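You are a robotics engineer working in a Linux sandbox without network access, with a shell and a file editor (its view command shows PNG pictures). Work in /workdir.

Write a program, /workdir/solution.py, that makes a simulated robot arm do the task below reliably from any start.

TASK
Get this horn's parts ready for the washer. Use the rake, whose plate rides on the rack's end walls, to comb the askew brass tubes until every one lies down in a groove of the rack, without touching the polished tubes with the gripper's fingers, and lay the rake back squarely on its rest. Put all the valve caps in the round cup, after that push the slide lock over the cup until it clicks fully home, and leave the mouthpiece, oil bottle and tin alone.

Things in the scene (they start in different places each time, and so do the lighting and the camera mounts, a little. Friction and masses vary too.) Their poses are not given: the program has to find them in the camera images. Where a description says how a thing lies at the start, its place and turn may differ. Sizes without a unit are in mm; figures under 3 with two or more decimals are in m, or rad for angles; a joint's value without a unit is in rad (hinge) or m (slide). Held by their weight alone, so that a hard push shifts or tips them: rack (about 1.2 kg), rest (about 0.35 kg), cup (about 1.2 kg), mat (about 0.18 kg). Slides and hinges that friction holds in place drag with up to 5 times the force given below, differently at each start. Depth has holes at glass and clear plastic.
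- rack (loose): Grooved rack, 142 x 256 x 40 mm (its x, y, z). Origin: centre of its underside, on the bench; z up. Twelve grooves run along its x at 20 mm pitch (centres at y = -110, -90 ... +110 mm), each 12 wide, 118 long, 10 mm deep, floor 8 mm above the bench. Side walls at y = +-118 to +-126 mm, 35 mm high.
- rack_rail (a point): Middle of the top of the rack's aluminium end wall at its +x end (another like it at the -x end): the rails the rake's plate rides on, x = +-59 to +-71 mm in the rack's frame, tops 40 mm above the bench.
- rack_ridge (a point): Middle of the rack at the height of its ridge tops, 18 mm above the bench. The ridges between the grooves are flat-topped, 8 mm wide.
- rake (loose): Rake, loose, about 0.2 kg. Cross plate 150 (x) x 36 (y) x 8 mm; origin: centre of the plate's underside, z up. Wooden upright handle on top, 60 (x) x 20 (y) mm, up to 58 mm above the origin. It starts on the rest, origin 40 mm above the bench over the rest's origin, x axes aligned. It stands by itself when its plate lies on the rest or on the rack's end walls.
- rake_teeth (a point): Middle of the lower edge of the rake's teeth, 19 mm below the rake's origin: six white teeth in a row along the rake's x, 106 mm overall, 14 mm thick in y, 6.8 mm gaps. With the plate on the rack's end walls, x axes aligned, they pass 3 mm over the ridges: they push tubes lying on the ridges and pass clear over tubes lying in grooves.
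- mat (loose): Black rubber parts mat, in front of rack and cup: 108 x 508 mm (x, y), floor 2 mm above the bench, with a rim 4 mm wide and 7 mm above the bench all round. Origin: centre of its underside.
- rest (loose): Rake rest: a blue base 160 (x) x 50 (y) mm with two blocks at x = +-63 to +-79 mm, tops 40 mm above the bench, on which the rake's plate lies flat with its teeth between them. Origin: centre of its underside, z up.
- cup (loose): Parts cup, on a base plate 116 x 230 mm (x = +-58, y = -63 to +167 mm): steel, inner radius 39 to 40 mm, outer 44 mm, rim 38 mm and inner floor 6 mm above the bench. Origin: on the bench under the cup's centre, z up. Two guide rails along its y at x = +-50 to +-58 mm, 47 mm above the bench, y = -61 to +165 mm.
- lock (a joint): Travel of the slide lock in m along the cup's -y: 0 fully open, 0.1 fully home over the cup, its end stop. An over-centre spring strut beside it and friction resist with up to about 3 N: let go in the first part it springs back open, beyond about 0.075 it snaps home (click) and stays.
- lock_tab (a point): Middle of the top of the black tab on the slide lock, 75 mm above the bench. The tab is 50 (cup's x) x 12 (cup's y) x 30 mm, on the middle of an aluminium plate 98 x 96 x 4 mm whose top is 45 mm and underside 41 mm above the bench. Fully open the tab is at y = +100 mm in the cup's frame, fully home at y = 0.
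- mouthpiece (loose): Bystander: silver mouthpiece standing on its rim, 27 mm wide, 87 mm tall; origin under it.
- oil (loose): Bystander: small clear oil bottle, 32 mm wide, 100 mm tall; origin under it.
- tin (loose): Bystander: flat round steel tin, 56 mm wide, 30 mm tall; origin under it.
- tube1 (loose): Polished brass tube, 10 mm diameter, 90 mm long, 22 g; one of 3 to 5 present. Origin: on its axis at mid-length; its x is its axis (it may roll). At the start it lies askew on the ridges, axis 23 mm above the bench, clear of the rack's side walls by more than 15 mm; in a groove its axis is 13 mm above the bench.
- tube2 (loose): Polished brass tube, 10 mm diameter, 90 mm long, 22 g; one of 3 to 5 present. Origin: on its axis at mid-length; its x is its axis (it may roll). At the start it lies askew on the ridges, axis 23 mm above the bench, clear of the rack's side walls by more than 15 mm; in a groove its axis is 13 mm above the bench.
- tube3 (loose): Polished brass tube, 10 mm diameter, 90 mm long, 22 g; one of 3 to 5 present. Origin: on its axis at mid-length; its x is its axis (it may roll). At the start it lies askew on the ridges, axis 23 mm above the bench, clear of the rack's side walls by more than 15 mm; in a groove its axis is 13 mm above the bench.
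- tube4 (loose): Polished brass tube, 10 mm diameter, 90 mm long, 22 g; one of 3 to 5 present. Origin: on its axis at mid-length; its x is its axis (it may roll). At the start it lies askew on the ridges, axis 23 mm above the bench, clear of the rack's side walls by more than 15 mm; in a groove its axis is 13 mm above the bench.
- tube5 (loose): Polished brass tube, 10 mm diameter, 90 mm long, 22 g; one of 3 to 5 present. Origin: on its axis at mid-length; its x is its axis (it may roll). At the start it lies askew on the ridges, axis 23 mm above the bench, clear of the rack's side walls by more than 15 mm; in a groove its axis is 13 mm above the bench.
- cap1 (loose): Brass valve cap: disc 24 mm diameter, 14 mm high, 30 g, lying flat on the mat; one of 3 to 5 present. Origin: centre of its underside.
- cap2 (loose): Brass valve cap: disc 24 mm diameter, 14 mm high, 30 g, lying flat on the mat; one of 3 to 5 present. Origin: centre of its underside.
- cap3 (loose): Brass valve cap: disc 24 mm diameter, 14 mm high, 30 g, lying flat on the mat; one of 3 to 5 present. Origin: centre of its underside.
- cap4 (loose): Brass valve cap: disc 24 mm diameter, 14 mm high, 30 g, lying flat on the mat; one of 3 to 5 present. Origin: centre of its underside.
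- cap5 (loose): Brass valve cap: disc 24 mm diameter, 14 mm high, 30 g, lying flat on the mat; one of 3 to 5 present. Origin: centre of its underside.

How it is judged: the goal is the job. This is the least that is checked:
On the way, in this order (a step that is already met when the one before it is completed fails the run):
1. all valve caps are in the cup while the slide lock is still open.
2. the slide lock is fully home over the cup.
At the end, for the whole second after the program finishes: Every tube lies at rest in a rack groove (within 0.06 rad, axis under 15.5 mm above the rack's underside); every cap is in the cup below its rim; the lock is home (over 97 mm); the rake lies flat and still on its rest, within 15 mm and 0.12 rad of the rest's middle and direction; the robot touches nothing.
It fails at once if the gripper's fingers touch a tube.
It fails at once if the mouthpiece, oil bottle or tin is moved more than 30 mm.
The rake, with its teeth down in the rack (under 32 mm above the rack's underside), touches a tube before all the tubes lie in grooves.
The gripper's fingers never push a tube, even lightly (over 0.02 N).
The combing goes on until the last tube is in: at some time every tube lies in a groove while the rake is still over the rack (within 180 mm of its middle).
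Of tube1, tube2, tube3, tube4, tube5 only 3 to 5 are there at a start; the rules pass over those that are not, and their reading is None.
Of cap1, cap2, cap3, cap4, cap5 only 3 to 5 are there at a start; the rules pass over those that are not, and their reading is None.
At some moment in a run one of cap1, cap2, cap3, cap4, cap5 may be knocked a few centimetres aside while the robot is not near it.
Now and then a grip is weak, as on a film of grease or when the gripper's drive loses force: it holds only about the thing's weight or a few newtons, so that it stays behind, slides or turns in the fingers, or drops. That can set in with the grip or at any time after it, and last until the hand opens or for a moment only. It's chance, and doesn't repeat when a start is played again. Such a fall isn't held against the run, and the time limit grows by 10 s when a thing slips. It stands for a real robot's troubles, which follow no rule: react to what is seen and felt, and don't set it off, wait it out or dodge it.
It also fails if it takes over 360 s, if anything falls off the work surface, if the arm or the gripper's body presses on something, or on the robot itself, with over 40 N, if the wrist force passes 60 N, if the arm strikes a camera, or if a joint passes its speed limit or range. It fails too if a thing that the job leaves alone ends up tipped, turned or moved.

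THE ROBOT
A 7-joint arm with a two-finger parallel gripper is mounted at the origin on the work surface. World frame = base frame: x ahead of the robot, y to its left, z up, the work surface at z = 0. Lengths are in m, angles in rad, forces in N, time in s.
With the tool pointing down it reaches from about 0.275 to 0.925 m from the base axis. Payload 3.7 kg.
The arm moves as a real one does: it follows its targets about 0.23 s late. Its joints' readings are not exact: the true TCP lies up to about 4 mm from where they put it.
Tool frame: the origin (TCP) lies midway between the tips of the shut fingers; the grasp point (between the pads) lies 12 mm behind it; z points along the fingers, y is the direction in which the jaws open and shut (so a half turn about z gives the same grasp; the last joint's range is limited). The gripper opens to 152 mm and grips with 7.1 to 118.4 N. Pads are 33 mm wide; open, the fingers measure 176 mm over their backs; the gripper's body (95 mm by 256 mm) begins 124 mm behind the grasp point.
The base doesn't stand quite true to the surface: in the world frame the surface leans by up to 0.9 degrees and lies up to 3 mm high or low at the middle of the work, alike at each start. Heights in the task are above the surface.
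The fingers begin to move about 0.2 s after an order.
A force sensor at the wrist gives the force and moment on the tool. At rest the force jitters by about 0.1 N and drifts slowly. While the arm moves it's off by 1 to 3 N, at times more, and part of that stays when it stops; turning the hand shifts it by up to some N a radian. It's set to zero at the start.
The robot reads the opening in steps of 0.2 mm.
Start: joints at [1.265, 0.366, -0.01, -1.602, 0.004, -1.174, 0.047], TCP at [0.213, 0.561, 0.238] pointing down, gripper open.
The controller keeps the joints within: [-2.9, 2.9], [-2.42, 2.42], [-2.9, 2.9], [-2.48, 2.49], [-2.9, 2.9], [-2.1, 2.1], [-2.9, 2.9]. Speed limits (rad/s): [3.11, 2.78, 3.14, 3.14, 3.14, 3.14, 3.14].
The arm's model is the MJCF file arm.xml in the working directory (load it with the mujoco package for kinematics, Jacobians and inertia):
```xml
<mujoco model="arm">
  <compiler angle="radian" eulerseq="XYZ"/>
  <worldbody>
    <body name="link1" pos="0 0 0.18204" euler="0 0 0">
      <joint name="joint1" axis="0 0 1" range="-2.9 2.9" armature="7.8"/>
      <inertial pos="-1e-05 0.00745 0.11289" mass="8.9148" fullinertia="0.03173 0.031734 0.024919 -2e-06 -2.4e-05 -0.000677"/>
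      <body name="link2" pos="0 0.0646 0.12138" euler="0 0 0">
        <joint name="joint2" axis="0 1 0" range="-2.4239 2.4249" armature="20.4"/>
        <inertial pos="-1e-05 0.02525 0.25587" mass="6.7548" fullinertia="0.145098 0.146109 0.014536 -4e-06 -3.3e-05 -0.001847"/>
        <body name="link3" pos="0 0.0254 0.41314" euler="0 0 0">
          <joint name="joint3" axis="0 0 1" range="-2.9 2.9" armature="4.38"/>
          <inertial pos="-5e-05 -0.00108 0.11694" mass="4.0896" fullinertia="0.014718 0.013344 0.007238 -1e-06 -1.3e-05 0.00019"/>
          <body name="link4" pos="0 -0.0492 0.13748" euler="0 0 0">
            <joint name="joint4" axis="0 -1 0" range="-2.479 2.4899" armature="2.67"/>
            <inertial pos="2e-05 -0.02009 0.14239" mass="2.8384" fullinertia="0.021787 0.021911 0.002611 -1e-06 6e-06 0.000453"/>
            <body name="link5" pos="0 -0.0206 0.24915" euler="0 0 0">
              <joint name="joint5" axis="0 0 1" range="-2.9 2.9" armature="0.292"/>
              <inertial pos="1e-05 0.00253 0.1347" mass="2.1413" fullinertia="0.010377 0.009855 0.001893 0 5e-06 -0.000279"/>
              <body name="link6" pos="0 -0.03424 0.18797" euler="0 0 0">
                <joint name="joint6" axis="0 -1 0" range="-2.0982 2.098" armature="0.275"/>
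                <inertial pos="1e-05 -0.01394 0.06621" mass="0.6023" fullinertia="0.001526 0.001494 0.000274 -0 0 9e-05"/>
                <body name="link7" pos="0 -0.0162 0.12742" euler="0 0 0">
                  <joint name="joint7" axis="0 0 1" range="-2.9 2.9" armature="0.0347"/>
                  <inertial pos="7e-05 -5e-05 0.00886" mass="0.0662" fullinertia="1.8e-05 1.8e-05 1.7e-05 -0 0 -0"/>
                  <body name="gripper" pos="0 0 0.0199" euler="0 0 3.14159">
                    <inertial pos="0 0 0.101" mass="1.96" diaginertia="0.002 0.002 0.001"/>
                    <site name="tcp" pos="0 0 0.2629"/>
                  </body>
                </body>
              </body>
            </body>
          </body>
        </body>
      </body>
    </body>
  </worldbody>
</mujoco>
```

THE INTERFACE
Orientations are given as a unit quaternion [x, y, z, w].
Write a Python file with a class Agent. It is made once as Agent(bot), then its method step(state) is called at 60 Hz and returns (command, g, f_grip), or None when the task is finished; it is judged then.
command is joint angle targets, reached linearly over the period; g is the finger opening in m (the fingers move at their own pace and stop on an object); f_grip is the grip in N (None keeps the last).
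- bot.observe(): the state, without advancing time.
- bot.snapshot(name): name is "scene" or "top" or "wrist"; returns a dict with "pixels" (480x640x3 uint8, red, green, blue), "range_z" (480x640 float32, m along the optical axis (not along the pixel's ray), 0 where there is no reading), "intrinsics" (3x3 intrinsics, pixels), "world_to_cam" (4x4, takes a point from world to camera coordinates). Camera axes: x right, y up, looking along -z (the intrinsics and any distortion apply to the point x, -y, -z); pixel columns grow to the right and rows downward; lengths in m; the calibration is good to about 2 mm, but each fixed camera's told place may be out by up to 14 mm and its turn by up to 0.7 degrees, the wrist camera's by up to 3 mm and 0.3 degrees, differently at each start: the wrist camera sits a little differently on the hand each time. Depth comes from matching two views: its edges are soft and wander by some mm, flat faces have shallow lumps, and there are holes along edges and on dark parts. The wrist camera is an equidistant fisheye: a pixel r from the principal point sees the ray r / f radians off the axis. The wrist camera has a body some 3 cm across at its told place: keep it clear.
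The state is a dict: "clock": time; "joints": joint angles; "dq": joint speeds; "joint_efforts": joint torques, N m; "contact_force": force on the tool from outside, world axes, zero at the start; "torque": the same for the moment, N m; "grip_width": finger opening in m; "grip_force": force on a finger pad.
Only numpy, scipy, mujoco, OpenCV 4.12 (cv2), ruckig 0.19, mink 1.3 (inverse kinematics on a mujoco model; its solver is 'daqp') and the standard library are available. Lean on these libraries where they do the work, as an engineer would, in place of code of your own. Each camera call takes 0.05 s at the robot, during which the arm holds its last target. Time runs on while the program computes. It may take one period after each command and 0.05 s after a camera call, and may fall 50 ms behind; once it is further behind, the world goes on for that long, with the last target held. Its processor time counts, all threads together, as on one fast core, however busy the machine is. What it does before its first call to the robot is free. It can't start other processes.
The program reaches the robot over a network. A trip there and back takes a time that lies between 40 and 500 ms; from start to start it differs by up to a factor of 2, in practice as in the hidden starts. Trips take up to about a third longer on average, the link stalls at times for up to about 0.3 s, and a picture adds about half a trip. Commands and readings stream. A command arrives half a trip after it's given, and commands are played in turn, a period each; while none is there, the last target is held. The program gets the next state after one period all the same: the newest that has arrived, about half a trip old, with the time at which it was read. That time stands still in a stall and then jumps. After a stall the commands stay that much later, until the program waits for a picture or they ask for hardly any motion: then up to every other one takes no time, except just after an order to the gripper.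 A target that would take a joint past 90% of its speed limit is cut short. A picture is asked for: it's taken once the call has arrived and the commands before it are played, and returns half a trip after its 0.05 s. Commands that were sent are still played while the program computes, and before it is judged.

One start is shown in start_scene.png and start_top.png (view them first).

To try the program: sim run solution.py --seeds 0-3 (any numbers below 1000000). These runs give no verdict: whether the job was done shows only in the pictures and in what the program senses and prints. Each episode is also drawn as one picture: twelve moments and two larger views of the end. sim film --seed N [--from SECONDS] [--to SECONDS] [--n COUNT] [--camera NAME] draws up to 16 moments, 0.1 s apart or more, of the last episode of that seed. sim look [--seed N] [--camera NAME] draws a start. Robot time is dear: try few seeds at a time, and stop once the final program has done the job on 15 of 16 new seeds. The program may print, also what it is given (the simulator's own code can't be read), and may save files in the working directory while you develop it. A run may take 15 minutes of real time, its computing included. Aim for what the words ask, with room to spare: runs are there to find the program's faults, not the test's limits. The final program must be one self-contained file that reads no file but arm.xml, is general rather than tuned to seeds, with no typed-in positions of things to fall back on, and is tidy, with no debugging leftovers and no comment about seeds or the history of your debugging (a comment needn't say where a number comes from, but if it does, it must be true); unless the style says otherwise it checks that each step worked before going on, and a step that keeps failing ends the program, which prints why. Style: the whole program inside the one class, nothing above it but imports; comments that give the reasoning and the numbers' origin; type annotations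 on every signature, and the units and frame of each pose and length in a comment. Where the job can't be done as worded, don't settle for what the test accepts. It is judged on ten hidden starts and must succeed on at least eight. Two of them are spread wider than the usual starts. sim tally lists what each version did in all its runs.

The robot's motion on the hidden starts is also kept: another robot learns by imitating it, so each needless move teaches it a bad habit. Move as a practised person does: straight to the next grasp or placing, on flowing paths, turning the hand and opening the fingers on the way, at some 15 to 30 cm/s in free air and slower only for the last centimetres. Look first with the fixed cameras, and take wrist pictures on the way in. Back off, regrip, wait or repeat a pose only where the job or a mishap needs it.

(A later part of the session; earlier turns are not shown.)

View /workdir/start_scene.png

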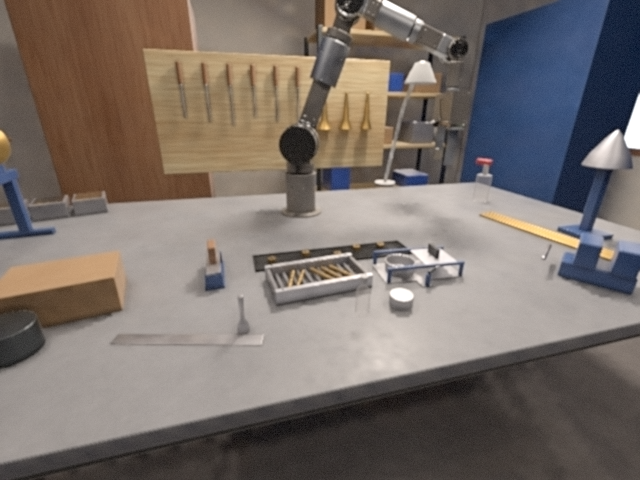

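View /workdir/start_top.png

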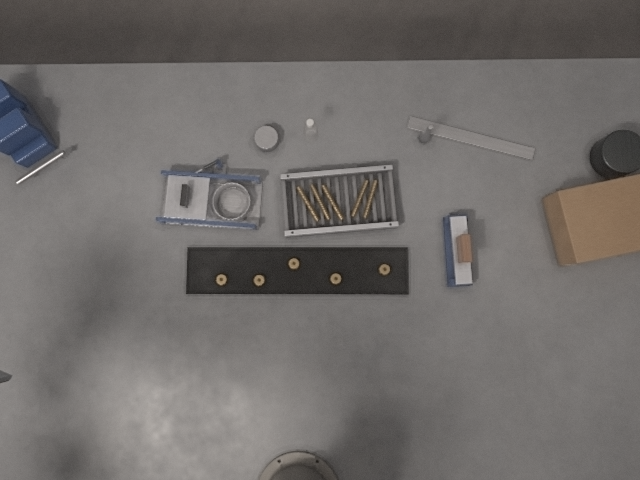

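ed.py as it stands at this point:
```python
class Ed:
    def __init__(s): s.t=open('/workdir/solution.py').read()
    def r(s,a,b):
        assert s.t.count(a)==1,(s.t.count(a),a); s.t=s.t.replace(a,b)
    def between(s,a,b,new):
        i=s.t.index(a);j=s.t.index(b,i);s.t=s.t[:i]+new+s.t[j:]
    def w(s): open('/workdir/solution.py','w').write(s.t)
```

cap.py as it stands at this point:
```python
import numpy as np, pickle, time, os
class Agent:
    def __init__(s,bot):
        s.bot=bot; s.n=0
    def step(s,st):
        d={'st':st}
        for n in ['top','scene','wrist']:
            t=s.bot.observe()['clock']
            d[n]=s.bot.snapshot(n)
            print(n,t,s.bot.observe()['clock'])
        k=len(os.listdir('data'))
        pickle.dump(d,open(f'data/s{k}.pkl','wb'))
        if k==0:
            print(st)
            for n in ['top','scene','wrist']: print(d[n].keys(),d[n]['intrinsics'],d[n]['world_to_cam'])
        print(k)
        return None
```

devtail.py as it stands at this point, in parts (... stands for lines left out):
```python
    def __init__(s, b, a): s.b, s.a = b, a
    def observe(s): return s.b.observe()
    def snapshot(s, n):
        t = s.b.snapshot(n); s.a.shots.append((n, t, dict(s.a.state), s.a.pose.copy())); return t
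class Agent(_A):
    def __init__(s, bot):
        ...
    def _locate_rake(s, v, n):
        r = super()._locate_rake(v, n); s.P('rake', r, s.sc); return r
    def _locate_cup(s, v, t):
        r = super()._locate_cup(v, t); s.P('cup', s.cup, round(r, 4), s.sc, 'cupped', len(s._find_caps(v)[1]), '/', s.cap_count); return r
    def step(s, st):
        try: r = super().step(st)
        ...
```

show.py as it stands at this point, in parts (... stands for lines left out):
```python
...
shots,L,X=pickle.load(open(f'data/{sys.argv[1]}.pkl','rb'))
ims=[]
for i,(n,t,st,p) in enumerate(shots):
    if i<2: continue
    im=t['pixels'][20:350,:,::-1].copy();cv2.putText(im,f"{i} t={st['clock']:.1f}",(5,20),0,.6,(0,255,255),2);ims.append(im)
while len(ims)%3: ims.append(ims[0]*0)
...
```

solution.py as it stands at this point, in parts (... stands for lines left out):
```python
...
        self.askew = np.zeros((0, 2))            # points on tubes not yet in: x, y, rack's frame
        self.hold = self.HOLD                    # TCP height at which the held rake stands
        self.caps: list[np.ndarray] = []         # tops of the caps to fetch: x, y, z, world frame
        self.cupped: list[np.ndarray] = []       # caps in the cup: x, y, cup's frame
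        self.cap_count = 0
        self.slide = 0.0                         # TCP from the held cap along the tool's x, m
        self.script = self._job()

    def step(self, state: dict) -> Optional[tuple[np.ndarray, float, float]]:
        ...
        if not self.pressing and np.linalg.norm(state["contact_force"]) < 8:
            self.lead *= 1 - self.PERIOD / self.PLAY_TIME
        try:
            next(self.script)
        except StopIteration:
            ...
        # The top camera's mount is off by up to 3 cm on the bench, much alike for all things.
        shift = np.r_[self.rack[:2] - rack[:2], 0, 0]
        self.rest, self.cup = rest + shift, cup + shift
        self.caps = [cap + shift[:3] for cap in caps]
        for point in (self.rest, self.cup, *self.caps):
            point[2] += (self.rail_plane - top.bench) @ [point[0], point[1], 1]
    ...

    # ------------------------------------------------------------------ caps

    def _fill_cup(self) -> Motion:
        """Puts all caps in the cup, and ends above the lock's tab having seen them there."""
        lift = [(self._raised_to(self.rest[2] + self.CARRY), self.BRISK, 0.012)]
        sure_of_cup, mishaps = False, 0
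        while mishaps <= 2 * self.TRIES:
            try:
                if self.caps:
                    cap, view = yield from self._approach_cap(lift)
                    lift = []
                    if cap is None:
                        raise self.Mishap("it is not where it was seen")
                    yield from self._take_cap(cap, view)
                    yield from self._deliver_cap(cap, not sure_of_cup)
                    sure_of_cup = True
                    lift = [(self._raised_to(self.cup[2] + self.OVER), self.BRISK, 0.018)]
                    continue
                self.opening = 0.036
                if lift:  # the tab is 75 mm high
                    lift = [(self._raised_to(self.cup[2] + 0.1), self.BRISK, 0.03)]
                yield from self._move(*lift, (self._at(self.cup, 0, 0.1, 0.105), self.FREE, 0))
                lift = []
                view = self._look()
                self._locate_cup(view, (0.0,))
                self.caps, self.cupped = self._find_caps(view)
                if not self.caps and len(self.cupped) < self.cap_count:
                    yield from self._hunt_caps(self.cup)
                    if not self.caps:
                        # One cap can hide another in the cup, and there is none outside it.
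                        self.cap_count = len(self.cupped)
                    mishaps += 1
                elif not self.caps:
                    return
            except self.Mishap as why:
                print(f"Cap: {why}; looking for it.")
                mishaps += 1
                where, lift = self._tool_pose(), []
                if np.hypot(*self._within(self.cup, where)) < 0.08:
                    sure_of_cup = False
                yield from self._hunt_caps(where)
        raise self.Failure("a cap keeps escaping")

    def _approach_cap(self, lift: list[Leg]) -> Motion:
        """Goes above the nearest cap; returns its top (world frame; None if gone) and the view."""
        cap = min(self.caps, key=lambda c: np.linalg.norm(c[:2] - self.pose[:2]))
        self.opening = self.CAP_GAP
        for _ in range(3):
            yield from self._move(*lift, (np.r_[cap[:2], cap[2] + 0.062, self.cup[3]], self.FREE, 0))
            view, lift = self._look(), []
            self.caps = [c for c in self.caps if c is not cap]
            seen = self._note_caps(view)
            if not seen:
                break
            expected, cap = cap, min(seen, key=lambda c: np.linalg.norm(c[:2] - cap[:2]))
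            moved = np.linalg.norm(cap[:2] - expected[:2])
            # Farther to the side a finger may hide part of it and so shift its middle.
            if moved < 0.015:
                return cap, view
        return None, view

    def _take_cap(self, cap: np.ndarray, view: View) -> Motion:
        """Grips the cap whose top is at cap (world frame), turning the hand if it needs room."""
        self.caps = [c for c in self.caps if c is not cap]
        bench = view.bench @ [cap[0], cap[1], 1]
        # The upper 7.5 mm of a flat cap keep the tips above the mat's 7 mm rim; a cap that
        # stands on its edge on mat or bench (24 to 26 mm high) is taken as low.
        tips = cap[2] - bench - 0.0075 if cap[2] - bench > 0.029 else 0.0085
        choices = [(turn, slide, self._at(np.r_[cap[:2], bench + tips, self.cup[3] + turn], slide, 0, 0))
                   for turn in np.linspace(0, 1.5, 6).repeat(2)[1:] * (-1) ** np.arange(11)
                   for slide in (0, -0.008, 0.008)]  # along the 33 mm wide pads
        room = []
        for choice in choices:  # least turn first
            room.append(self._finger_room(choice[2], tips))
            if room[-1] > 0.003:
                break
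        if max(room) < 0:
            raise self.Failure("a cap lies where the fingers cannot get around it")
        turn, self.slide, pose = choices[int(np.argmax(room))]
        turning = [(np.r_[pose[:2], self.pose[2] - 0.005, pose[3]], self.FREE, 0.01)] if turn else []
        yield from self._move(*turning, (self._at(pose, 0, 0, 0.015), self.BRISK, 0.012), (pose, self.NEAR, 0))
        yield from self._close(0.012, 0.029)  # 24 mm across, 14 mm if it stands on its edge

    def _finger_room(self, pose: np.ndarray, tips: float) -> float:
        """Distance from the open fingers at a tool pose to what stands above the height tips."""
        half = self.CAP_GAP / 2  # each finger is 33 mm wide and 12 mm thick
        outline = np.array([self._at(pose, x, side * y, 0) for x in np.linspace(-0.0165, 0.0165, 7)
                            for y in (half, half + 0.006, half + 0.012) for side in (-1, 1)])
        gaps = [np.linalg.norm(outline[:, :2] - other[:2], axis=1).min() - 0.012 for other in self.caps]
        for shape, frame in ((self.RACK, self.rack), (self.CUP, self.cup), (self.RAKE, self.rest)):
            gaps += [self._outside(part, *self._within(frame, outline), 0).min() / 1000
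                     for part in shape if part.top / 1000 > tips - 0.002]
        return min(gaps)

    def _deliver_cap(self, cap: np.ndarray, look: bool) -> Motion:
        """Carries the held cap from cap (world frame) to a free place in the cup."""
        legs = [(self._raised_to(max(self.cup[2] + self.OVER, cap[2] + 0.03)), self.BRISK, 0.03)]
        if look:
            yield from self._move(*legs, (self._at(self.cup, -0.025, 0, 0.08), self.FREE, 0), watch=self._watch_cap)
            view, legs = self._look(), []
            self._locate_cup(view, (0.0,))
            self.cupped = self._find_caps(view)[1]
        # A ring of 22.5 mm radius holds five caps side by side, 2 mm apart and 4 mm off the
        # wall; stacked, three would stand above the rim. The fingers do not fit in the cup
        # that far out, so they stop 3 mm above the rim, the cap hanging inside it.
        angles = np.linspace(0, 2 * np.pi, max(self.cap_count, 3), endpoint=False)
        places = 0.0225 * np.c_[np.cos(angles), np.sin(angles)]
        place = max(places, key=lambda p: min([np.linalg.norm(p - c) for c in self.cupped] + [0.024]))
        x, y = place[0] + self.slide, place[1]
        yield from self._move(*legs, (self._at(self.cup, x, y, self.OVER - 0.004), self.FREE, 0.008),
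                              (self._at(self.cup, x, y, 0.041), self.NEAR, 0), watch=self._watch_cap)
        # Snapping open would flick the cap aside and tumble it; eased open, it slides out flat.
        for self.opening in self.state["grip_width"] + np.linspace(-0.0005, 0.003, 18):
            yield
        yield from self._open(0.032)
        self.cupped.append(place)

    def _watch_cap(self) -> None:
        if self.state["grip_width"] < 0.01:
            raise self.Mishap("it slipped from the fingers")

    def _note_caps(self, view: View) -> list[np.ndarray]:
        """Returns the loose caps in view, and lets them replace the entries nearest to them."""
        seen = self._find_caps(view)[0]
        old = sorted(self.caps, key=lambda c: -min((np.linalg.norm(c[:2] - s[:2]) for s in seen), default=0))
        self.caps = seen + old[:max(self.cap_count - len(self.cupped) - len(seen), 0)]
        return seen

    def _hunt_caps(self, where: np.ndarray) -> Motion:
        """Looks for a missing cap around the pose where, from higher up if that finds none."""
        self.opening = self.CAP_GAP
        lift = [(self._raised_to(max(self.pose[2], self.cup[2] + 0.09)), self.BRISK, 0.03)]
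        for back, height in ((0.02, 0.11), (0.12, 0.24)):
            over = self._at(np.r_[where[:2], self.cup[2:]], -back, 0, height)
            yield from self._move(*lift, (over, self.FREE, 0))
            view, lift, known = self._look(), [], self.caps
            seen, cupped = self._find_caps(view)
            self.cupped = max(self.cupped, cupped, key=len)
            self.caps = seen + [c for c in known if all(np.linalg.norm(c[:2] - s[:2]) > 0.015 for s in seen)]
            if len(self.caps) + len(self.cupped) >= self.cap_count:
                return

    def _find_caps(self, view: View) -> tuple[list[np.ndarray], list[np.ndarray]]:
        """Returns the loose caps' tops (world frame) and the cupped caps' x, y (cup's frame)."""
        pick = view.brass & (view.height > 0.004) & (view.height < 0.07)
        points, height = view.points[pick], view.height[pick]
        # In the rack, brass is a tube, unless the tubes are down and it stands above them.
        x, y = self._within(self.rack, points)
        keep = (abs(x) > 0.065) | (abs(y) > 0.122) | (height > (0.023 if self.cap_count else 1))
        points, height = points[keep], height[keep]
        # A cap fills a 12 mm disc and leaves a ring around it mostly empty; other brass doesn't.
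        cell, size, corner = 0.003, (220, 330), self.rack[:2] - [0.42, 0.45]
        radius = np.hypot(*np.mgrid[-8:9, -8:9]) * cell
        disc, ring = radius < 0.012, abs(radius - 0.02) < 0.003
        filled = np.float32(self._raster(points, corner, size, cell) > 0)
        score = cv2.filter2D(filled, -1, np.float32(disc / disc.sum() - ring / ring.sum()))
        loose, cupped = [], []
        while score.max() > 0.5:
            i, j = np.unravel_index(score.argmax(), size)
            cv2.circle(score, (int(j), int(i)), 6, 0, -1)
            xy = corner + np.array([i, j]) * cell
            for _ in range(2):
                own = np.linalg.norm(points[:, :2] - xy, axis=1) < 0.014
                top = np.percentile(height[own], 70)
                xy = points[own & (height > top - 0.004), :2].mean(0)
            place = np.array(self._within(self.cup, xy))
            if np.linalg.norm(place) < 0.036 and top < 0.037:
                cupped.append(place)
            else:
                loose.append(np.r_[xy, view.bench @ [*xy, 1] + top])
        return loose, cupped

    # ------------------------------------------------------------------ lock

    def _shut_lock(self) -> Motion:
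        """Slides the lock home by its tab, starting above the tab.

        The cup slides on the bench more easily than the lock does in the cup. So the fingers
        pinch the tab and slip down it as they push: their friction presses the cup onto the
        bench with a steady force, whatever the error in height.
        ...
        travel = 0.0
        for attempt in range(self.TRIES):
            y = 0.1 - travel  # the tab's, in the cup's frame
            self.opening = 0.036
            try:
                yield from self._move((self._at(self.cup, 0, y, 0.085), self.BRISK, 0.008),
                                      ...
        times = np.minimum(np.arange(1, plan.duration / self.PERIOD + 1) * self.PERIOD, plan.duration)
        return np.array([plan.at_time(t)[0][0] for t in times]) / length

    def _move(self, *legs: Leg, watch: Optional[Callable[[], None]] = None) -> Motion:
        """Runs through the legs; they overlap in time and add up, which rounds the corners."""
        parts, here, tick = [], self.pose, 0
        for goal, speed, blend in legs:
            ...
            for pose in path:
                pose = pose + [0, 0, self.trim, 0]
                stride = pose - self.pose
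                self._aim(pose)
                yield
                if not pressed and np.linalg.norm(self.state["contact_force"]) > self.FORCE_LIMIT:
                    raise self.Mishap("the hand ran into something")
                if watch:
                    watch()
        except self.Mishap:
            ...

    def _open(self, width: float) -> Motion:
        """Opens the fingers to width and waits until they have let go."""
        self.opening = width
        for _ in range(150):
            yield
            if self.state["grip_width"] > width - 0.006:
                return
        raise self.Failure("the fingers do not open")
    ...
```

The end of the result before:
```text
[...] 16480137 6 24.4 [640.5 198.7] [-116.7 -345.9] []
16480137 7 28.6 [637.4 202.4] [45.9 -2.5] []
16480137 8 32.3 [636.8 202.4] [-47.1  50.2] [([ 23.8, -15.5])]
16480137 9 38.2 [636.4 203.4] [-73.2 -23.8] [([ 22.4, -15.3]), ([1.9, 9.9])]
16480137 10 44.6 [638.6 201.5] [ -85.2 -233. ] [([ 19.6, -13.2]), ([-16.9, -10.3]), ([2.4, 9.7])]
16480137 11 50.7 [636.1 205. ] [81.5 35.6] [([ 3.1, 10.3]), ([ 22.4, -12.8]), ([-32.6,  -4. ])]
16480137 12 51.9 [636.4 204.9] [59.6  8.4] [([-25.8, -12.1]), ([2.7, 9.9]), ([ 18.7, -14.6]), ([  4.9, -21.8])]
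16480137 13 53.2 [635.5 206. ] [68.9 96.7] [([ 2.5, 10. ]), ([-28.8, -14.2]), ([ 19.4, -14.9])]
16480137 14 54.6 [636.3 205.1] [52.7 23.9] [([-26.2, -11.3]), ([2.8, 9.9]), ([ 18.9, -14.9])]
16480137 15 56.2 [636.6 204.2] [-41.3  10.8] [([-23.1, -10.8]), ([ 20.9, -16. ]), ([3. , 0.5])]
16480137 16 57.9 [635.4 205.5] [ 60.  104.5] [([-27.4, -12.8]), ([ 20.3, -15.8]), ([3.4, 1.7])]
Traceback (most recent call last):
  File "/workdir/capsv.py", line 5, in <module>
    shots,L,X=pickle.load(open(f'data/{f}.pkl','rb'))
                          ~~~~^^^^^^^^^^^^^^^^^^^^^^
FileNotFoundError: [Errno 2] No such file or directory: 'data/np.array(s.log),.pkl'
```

```bash
cd /workdir; python - <<'E'
s=open('devtail.py').read()
s=s.replace("t = s.b.snapshot(n); s.a.shots.append((n, t,","t = s.b.snapshot(n); s.a.shots.append((n, t if len(s.a.shots) < 22 else None,")
open('devtail.py','w').write(s)
s=open('show.py').read().replace("if i<2: continue","if i<2 or t is None: continue");open('show.py','w').write(s)
E
cat solution.py > dev.py; cat >> dev.py <<'E'

    def _job(self):
        self.target.update(self.state["joints"]); self.pose = self._tool_pose()
        top = self._look("top"); self._calibrate()
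        self.rack, self.cup = (self._search(top, s)[1] for s in (self.RACK, self.CUP))
        caps = self._find_caps(top)[0]; cap = sorted(caps, key=lambda c: c[1])[2]; cap[2] = .017; self.opening = .05
        yield from self._move((np.r_[cap[:2], .085, 0], .27, 0))
        home = None
        for tips, sq, wide, drop, settle in [(.0085,12,.034,.026,0),(.0085,12,.07,.026,0),(.0085,12,.07,.026,1),(.004,12,.034,.026,0),(.0085,7.1,.034,.026,0),(.0085,40,.07,.026,0),(.0085,12,.034,.009,0),(.0085,12,.034,.015,0),(.004,12,.07,.026,1),(0,0,0,0,0)]:
            v = self._look(); c = min(self._find_caps(v)[0], key=lambda c: np.linalg.norm(c[:2]-self.pose[:2]))
            if home is None: home = c.copy()
            else: print(last, ((c-home)*1000).round(1))
            if not tips: break
            last = (tips, sq, wide, drop, settle); b = v.bench @ [c[0], c[1], 1]
            p = np.r_[c[:2], b+tips, 0]
            yield from self._move((self._at(p,0,0,.015), self.BRISK, .012), (p, self.NEAR, 0))
            yield from self._close(.012, .029, sq)
            q = np.r_[home[:2], b+tips+drop, 0]
            yield from self._move((self._at(p,0,0,drop), .1, .005), (q, .1, 0))
            for _ in range(15+40*settle): yield
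            yield from self._open(wide)
            self.opening = .05
            yield from self._move((np.r_[home[:2], .08, 0], .18, 0))
E
cat devtail.py >> dev.py; sim run dev.py --seeds 4
```

```text
seed 4: ran (42.13 s, 0.19 s of it while the program computed)
  peaks (forces smoothed over 0.04 s; joint_speed as a share of its limit): {'wrist_N': 8.83, 'joint_speed': 0.19}
  printed:
    (0.0085, 12, 0.034, 0.026, 0) [ 4.4  0.7 -0.1]
    (0.0085, 12, 0.07, 0.026, 0) [-0.   2.4 -0.2]
    (0.0085, 12, 0.07, 0.026, 1) [ 0.3  1.  -0.1]
    (0.004, 12, 0.034, 0.026, 0) [ 0.7 -4.2 -0.1]
    (0.0085, 7.1, 0.034, 0.026, 0) [  5.4 -20.    7.7]
    (0.0085, 40, 0.07, 0.026, 0) [-0.5 20.7  0.3]
    (0.0085, 12, 0.034, 0.009, 0) [ 0.2 -0.3 -0.1]
    (0.0085, 12, 0.034, 0.015, 0) [-0.1 -1.9 -0.2]
    (0.004, 12, 0.07, 0.026, 1) [-0.3 -0.6 -0.2]
    saved 16614044
seed 4 drawn, picture: /workdir/pics/film_19_4.png
1 run
```

```bash
cd /workdir; python - <<'E'
from ed import Ed
e=Ed()
e.between("        self.cupped: list","        self.script","""        self.cap_count = self.cupped = 0         # caps in all, and of those in the cup
""")
e.r("self.caps = [cap + shift[:3] for cap in caps]","self.caps = [cap + shift[:3] for cap in caps]")
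e.between("    def _fill_cup(","    # ------------------------------------------------------------------ lock",'''    def _fill_cup(self) -> Motion:
        """Puts all caps in the cup, and ends above the lock's tab with none left in sight."""
        lift = [(self._raised_to(self.rest[2] + self.CARRY), self.BRISK, 0.012)]
        for _ in range(self.cap_count + 3 * self.TRIES):
            legs, lift = lift, []
            try:
                if self.caps:
                    yaw, inner, offset = self._next_place()
                    cap, bench = yield from self._approach_cap(legs, yaw)
                    yield from self._take_cap(cap, bench, yaw, offset)
                    yield from self._deliver_cap(cap, yaw, inner, offset)
                    # Up and a little inwards, since the opened fingers are close to the wall.
                    lift = [(self._at(np.r_[self.cup[:3], yaw], 0, 0, self.OVER), self.BRISK, 0.015)]
                elif self.cupped < self.cap_count:
                    yield from self._hunt_caps(legs, self.cup)
                    if not self.caps and self.cupped < self.cap_count:
                        raise self.Failure("a cap is neither in the cup nor anywhere in sight")
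                else:
                    if legs:  # the tab is 75 mm high
                        legs = [(np.r_[legs[0][0][:2], self.cup[2] + 0.1, self.pose[3]], self.BRISK, 0.03)]
                    yield from self._move(*legs, (self._at(self.cup, 0, 0.1, 0.105), self.FREE, 0), opening=0.036)
                    view = self._look()
                    self._locate_cup(view, (0.0,))
                    self.caps = self._find_caps(view)[0]
                    if not self.caps:
                        return
                    self.cupped = max(self.cap_count - len(self.caps), 0)
            except self.Mishap as why:
                print(f"Cap: {why}; looking for it.")
                rise = self._raised_to(max(self.pose[2], self.cup[2] + 0.09))
                yield from self._hunt_caps([(rise, self.BRISK, 0.03)], self._tool_pose())
        raise self.Failure("a cap keeps escaping")

    def _next_place(self) -> tuple[float, float, float]:
        """Returns the tool's yaw for the next cap, and along the tool's x the TCP's distance
        from the cup's middle and the cap's distance from the TCP.

        Three stacked caps would stand above the rim and a cap dropped from the rim tumbles, so
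        they are lowered side by side into a ring, 2 to 3 mm apart. The fingers only fit in the
        cup within 10 mm of its middle; the cap reaches the ring by being held towards one edge
        of the 33 mm pads. The places are taken in the order that turns the hand least.
        """
        count = int(np.clip(self.cap_count, 3, 5))
        radius = min(0.0135 / np.sin(np.pi / count), 0.022)
        bearings = 2 * np.pi * (np.arange(count) + (0.5 if count == 4 else 0)) / count
        places = sorted((np.arctan(np.tan(b)).round(3), np.sign(np.cos(b))) for b in bearings)
        turn, side = places[self.cupped % count]
        inner = min(0.01, radius / 2)
        return self.cup[3] + turn, side * inner, side * (radius - inner)

    def _approach_cap(self, lift: list[Leg], yaw: float) -> Motion:
        """Goes above the nearest cap; returns its top (world frame) and the bench's z there."""
        cap = min(self.caps, key=lambda c: np.linalg.norm(c[:2] - self.pose[:2]))
        for _ in range(3):
            # 15 mm short of the cap, the fingers do not hide it.
            yield from self._move(*lift, (self._at(np.r_[cap, yaw], -0.015, 0, 0.062), self.FREE, 0), opening=self.CAP_GAP)
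            view, lift = self._look(), []
            self.caps = [c for c in self.caps if c is not cap]
            seen = self._note_caps(view)
            expected, cap = cap, min(seen, key=lambda c: np.linalg.norm(c[:2] - cap[:2]), default=None)
            if cap is None:
                break
            # A cap that was knocked farther aside may be half hidden, and is looked at again.
            if np.linalg.norm(cap[:2] - expected[:2]) < 0.018:
                self.caps = [c for c in self.caps if c is not cap]
                return cap, view.bench @ [cap[0], cap[1], 1]
        raise self.Mishap("it is not where it was seen")

    def _take_cap(self, cap: np.ndarray, bench: float, yaw: float, offset: float) -> Motion:
        """Grips the cap whose top is at cap (world frame), offset along the tool's x."""
        # The upper 7 mm of a flat cap keep the tips above the mat's 7 mm rim; a cap that stands
        # on its edge on mat or bench (24 to 26 mm high) is taken as low.
        tips = cap[2] - bench - 0.007 if cap[2] - bench > 0.029 else 0.009
        # The hand turns away from the yaw that the cup needs only if the fingers lack room.
        yaws = [yaw] + sorted(self.cup[3] + np.linspace(-1.6, 1.6, 13), key=lambda y: abs(y - yaw))
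        poses, rooms = [self._at(np.r_[cap[:2], bench + tips, y], -offset, 0, 0) for y in yaws], []
        for pose in poses:
            rooms.append(self._finger_room(pose, tips))
            if rooms[-1] > 0.003:
                break
        if max(rooms) < 0:
            raise self.Failure("a cap lies where the fingers cannot get around it")
        pose = poses[int(np.argmax(rooms))]
        turning = [(np.r_[pose[:2], self.pose[2] - 0.005, pose[3]], self.FREE, 0.01)] if len(rooms) > 1 else []
        yield from self._move(*turning, (self._at(pose, 0, 0, 0.018), self.BRISK, 0.012), (pose, self.NEAR, 0))
        yield from self._close(0.012, 0.029)  # 24 mm across, 14 mm if it stands on its edge

    def _finger_room(self, pose: np.ndarray, tips: float) -> float:
        """Distance from the open fingers at a tool pose to what stands above the height tips."""
        half = self.CAP_GAP / 2  # each finger is 33 mm wide and 12 mm thick
        outline = np.array([self._at(pose, x, side * y, 0) for x in np.linspace(-0.0165, 0.0165, 7)
                            for y in (half, half + 0.006, half + 0.012) for side in (-1, 1)])
        gaps = [np.linalg.norm(outline[:, :2] - other[:2], axis=1).min() - 0.012 for other in self.caps]
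        for shape, frame in ((self.RACK, self.rack), (self.CUP, self.cup), (self.RAKE, self.rest)):
            gaps += [self._outside(part, *self._within(frame, outline), 0).min() / 1000
                     for part in shape if part.top / 1000 > tips - 0.002]
        return min(gaps)

    def _deliver_cap(self, cap: np.ndarray, yaw: float, inner: float, offset: float) -> Motion:
        """Carries the held cap from cap (world frame) to the place that _next_place gave."""
        # The hand must not come down on a cap that lies badly, so it looks in on the way, from
        # 40 mm short of the cup's middle, where it hides little.
        yield from self._move((self._raised_to(max(self.cup[2] + self.OVER, cap[2] + 0.03)), self.BRISK, 0.03),
                              (self._at(np.r_[self.cup[:3], yaw], -0.04, 0, 0.08), self.FREE, 0), watch=self._watch_cap)
        view = self._look()
        self._locate_cup(view, (0.0,))
        middle = np.r_[self.cup[:3], yaw]
        x, y = self._within(middle, view.points)
        pile = view.brass & (np.hypot(x, y) < 0.035) & (view.height < 0.05)
        tips = 0.0225  # just above the caps that lie flat; the held one hangs 7 mm lower
        for under, clearance in (((abs(x - inner) < 0.018) & (abs(y) < 0.028), 0.0015),
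                                 (np.hypot(x - inner - offset, y) < 0.009, 0.007)):
            heights = np.sort(view.height[pile & under])
            if len(heights) > 20:  # fewer are stray readings
                tips = max(tips, heights[-20] + clearance)
        # Slanting outwards leaves the fingers 5 mm of room where they pass the rim.
        yield from self._move((self._at(middle, inner / 3, 0, max(0.058, tips + 0.01)), self.BRISK, 0.008),
                              (self._at(middle, inner, 0, tips), self.NEAR, 0), watch=self._watch_cap)
        yield from self._open(0.029)
        self.cupped += 1

    def _watch_cap(self) -> None:
        if self.state["grip_width"] < 0.01:
            raise self.Mishap("it slipped from the fingers")

    def _note_caps(self, view: View) -> list[np.ndarray]:
        """Returns the loose caps in view, and lets them replace the entries nearest to them."""
        seen = self._find_caps(view)[0]
        old = sorted(self.caps, key=lambda c: -min((np.linalg.norm(c[:2] - s[:2]) for s in seen), default=0))
        self.caps = seen + old[:max(self.cap_count - self.cupped - len(seen), 0)]
        return seen

    def _hunt_caps(self, lift: list[Leg], where: np.ndarray) -> Motion:
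        """Looks for a missing cap around the pose where, from higher up if that finds none."""
        for back, height in ((0.04, 0.12), (0.12, 0.24)):
            over = self._at(np.r_[where[:2], self.cup[2:]], -back, 0, height)
            yield from self._move(*lift, (over, self.FREE, 0), opening=self.CAP_GAP)
            (seen, cupped), lift = self._find_caps(self._look()), []
            self.caps = seen + [c for c in self.caps if all(np.linalg.norm(c[:2] - s[:2]) > 0.018 for s in seen)]
            # It may have fallen into the cup.
            self.cupped = max(self.cupped, min(cupped, self.cap_count - len(self.caps)))
            if len(self.caps) + self.cupped >= self.cap_count:
                return

    def _find_caps(self, view: View) -> tuple[list[np.ndarray], int]:
        """Returns the tops of the loose caps (world frame) and the number seen in the cup."""
        pick = view.brass & (view.height > 0.004) & (view.height < 0.07)
        points, height = view.points[pick], view.height[pick]
        # In the rack, brass is a tube, unless the tubes are down and it stands above them; on
        # the cup's steel wall it is a reflection.
        x, y = self._within(self.rack, points)
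        tube = (abs(x) < 0.065) & (abs(y) < 0.122) & (height < (0.023 if self.cap_count else 1))
        wall = (abs(np.hypot(*self._within(self.cup, points)) - 0.041) < 0.005) & (height < 0.04)
        points, height = points[~tube & ~wall], height[~tube & ~wall]
        # A cap fills a 12 mm disc and leaves a ring around it mostly empty; other brass doesn't.
        cell, size, corner = 0.003, (220, 330), self.rack[:2] - [0.42, 0.45]
        radius = np.hypot(*np.mgrid[-8:9, -8:9]) * cell
        disc, ring = radius < 0.012, abs(radius - 0.02) < 0.003
        filled = np.float32(self._raster(points, corner, size, cell) > 0)
        score = cv2.filter2D(filled, -1, np.float32(disc / disc.sum() - ring / ring.sum()))
        loose, cupped = [], 0
        while score.max() > 0.5:
            i, j = np.unravel_index(score.argmax(), size)
            cv2.circle(score, (int(j), int(i)), 6, 0, -1)
            xy = corner + np.array([i, j]) * cell
            for _ in range(2):
                own = np.linalg.norm(points[:, :2] - xy, axis=1) < 0.014
                top = np.percentile(height[own], 70)
                xy = points[own & (height > top - 0.004), :2].mean(0)
            if np.hypot(*self._within(self.cup, xy)) < 0.044 and top < 0.038:
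                cupped += 1
            else:
                loose.append(np.r_[xy, view.bench @ [*xy, 1] + top])
        return loose, cupped

''')
e.r('''watch: Optional[Callable[[], None]] = None) -> Motion:
        """Runs through the legs; they overlap in time and add up, which rounds the corners."""''','''watch: Optional[Callable[[], None]] = None, opening: Optional[float] = None) -> Motion:
        """Runs through the legs; they overlap in time and add up, which rounds the corners.

        watch is called every period and may raise a Mishap, which brakes the move. The fingers
        go to opening on the way, once they are too high to be in the cup.
        """''')
e.r("""                self._aim(pose)
                yield
                if not pressed""","""                self._aim(pose)
                if opening and pose[2] > self.cup[2] + 0.06:
                    self.opening = opening
                yield
                if not pressed""")
e.r("""        self.opening = width
        for _ in range(150):
            yield
            if self.state["grip_width"] > width - 0.006:""","""        self.opening, enough = width, min(width - 0.002, self.state["grip_width"] + 0.01)
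        for _ in range(150):
            yield
            if self.state["grip_width"] > enough:""")
e.r("""            self.opening = 0.036
            try:""","""            try:""")
e.w()
E
sed -i "s/len(s._find_caps(v)\[1\])/s._find_caps(v)[1], s.cupped/" devtail.py
cat solution.py devtail.py > dev.py; sim run dev.py --seeds 4-5 | tee out.txt;  python show.py $(grep saved out.txt | awk '{print $2}' | head -1)
```

View /workdir/pics/a.png

View /workdir/pics/b.png

```text
seed 4: stopped at 28.78 s: the force at the wrist passed 60 N (28.78 s, 0.28 s of it while the program computed)
  peaks (forces smoothed over 0.04 s; joint_speed as a share of its limit): {'wrist_N': 67.34, 'joint_speed': 0.41}
  printed:
    [3.8] rack [ 0.6103  0.0084  0.0005 -0.1079] askew 3016 (np.float32(-0.065), np.float32(0.09)) hold 0.057 trim 0.0 sc 0.84
    [5.8] rake [ 0.623  -0.2678 -0.0018 -0.2414] 0.94
    [18.1] rack [ 0.6109  0.0065  0.0003 -0.1093] askew 0  hold 0.0577 trim 0.0018 sc 0.88
    [20.4] rake [ 0.6229 -0.2667 -0.0021 -0.2403] 0.83
    [27.0] cup [ 0.5971  0.2476  0.002  -0.047 ] -0.0173 0.73 cupped 0 0 / 5
seed 5: ran (68.21 s, 0.47 s of it while the program computed)
  peaks (forces smoothed over 0.04 s; joint_speed as a share of its limit): {'wrist_N': 26.11, 'joint_speed': 0.47}
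  printed:
    [4.2] rack [ 0.6459 -0.0484 -0.0004 -0.0643] askew 1760 (np.float32(-0.071), np.float32(0.089)) hold 0.057 trim 0.0 sc 0.84
    [6.6] rake [ 0.4404 -0.3542 -0.002  -0.3085] 0.93
    [19.4] rack [ 0.6474 -0.0495 -0.0008 -0.0635] askew 0  hold 0.0559 trim -0.0 sc 0.87
    [22.3] rake [ 0.4388 -0.3535 -0.0019 -0.3083] 0.82
    [29.0] cup [0.637  0.2027 0.0015 0.0405] -0.0001 0.78 cupped 0 0 / 4
    Cap: it slipped from the fingers; looking for it.
    [41.5] cup [0.6365 0.2026 0.0016 0.0391] 0.0008 0.82 cupped 1 1 / 4
    [49.0] cup [0.6369 0.203  0.0016 0.0323] 0.0008 0.86 cupped 2 2 / 4
    [57.1] cup [0.6371 0.2028 0.0016 0.034 ] 0.0006 0.84 cupped 3 3 / 4
    [60.8] cup [0.6361 0.204  0.0014 0.0381] 0.0008 0.89 cupped 3 4 / 4
    [66.1] cup [0.637  0.2046 0.0014 0.0357] 0.1006 0.86 cupped 0 4 / 4
    Done: tubes in their grooves, rake on its rest, caps in the cup, lock home.
    saved 16795916
seed 4 drawn, picture: /workdir/pics/film_21_4.png
seed 5 drawn, picture: /workdir/pics/film_21_5.png
2 run
```

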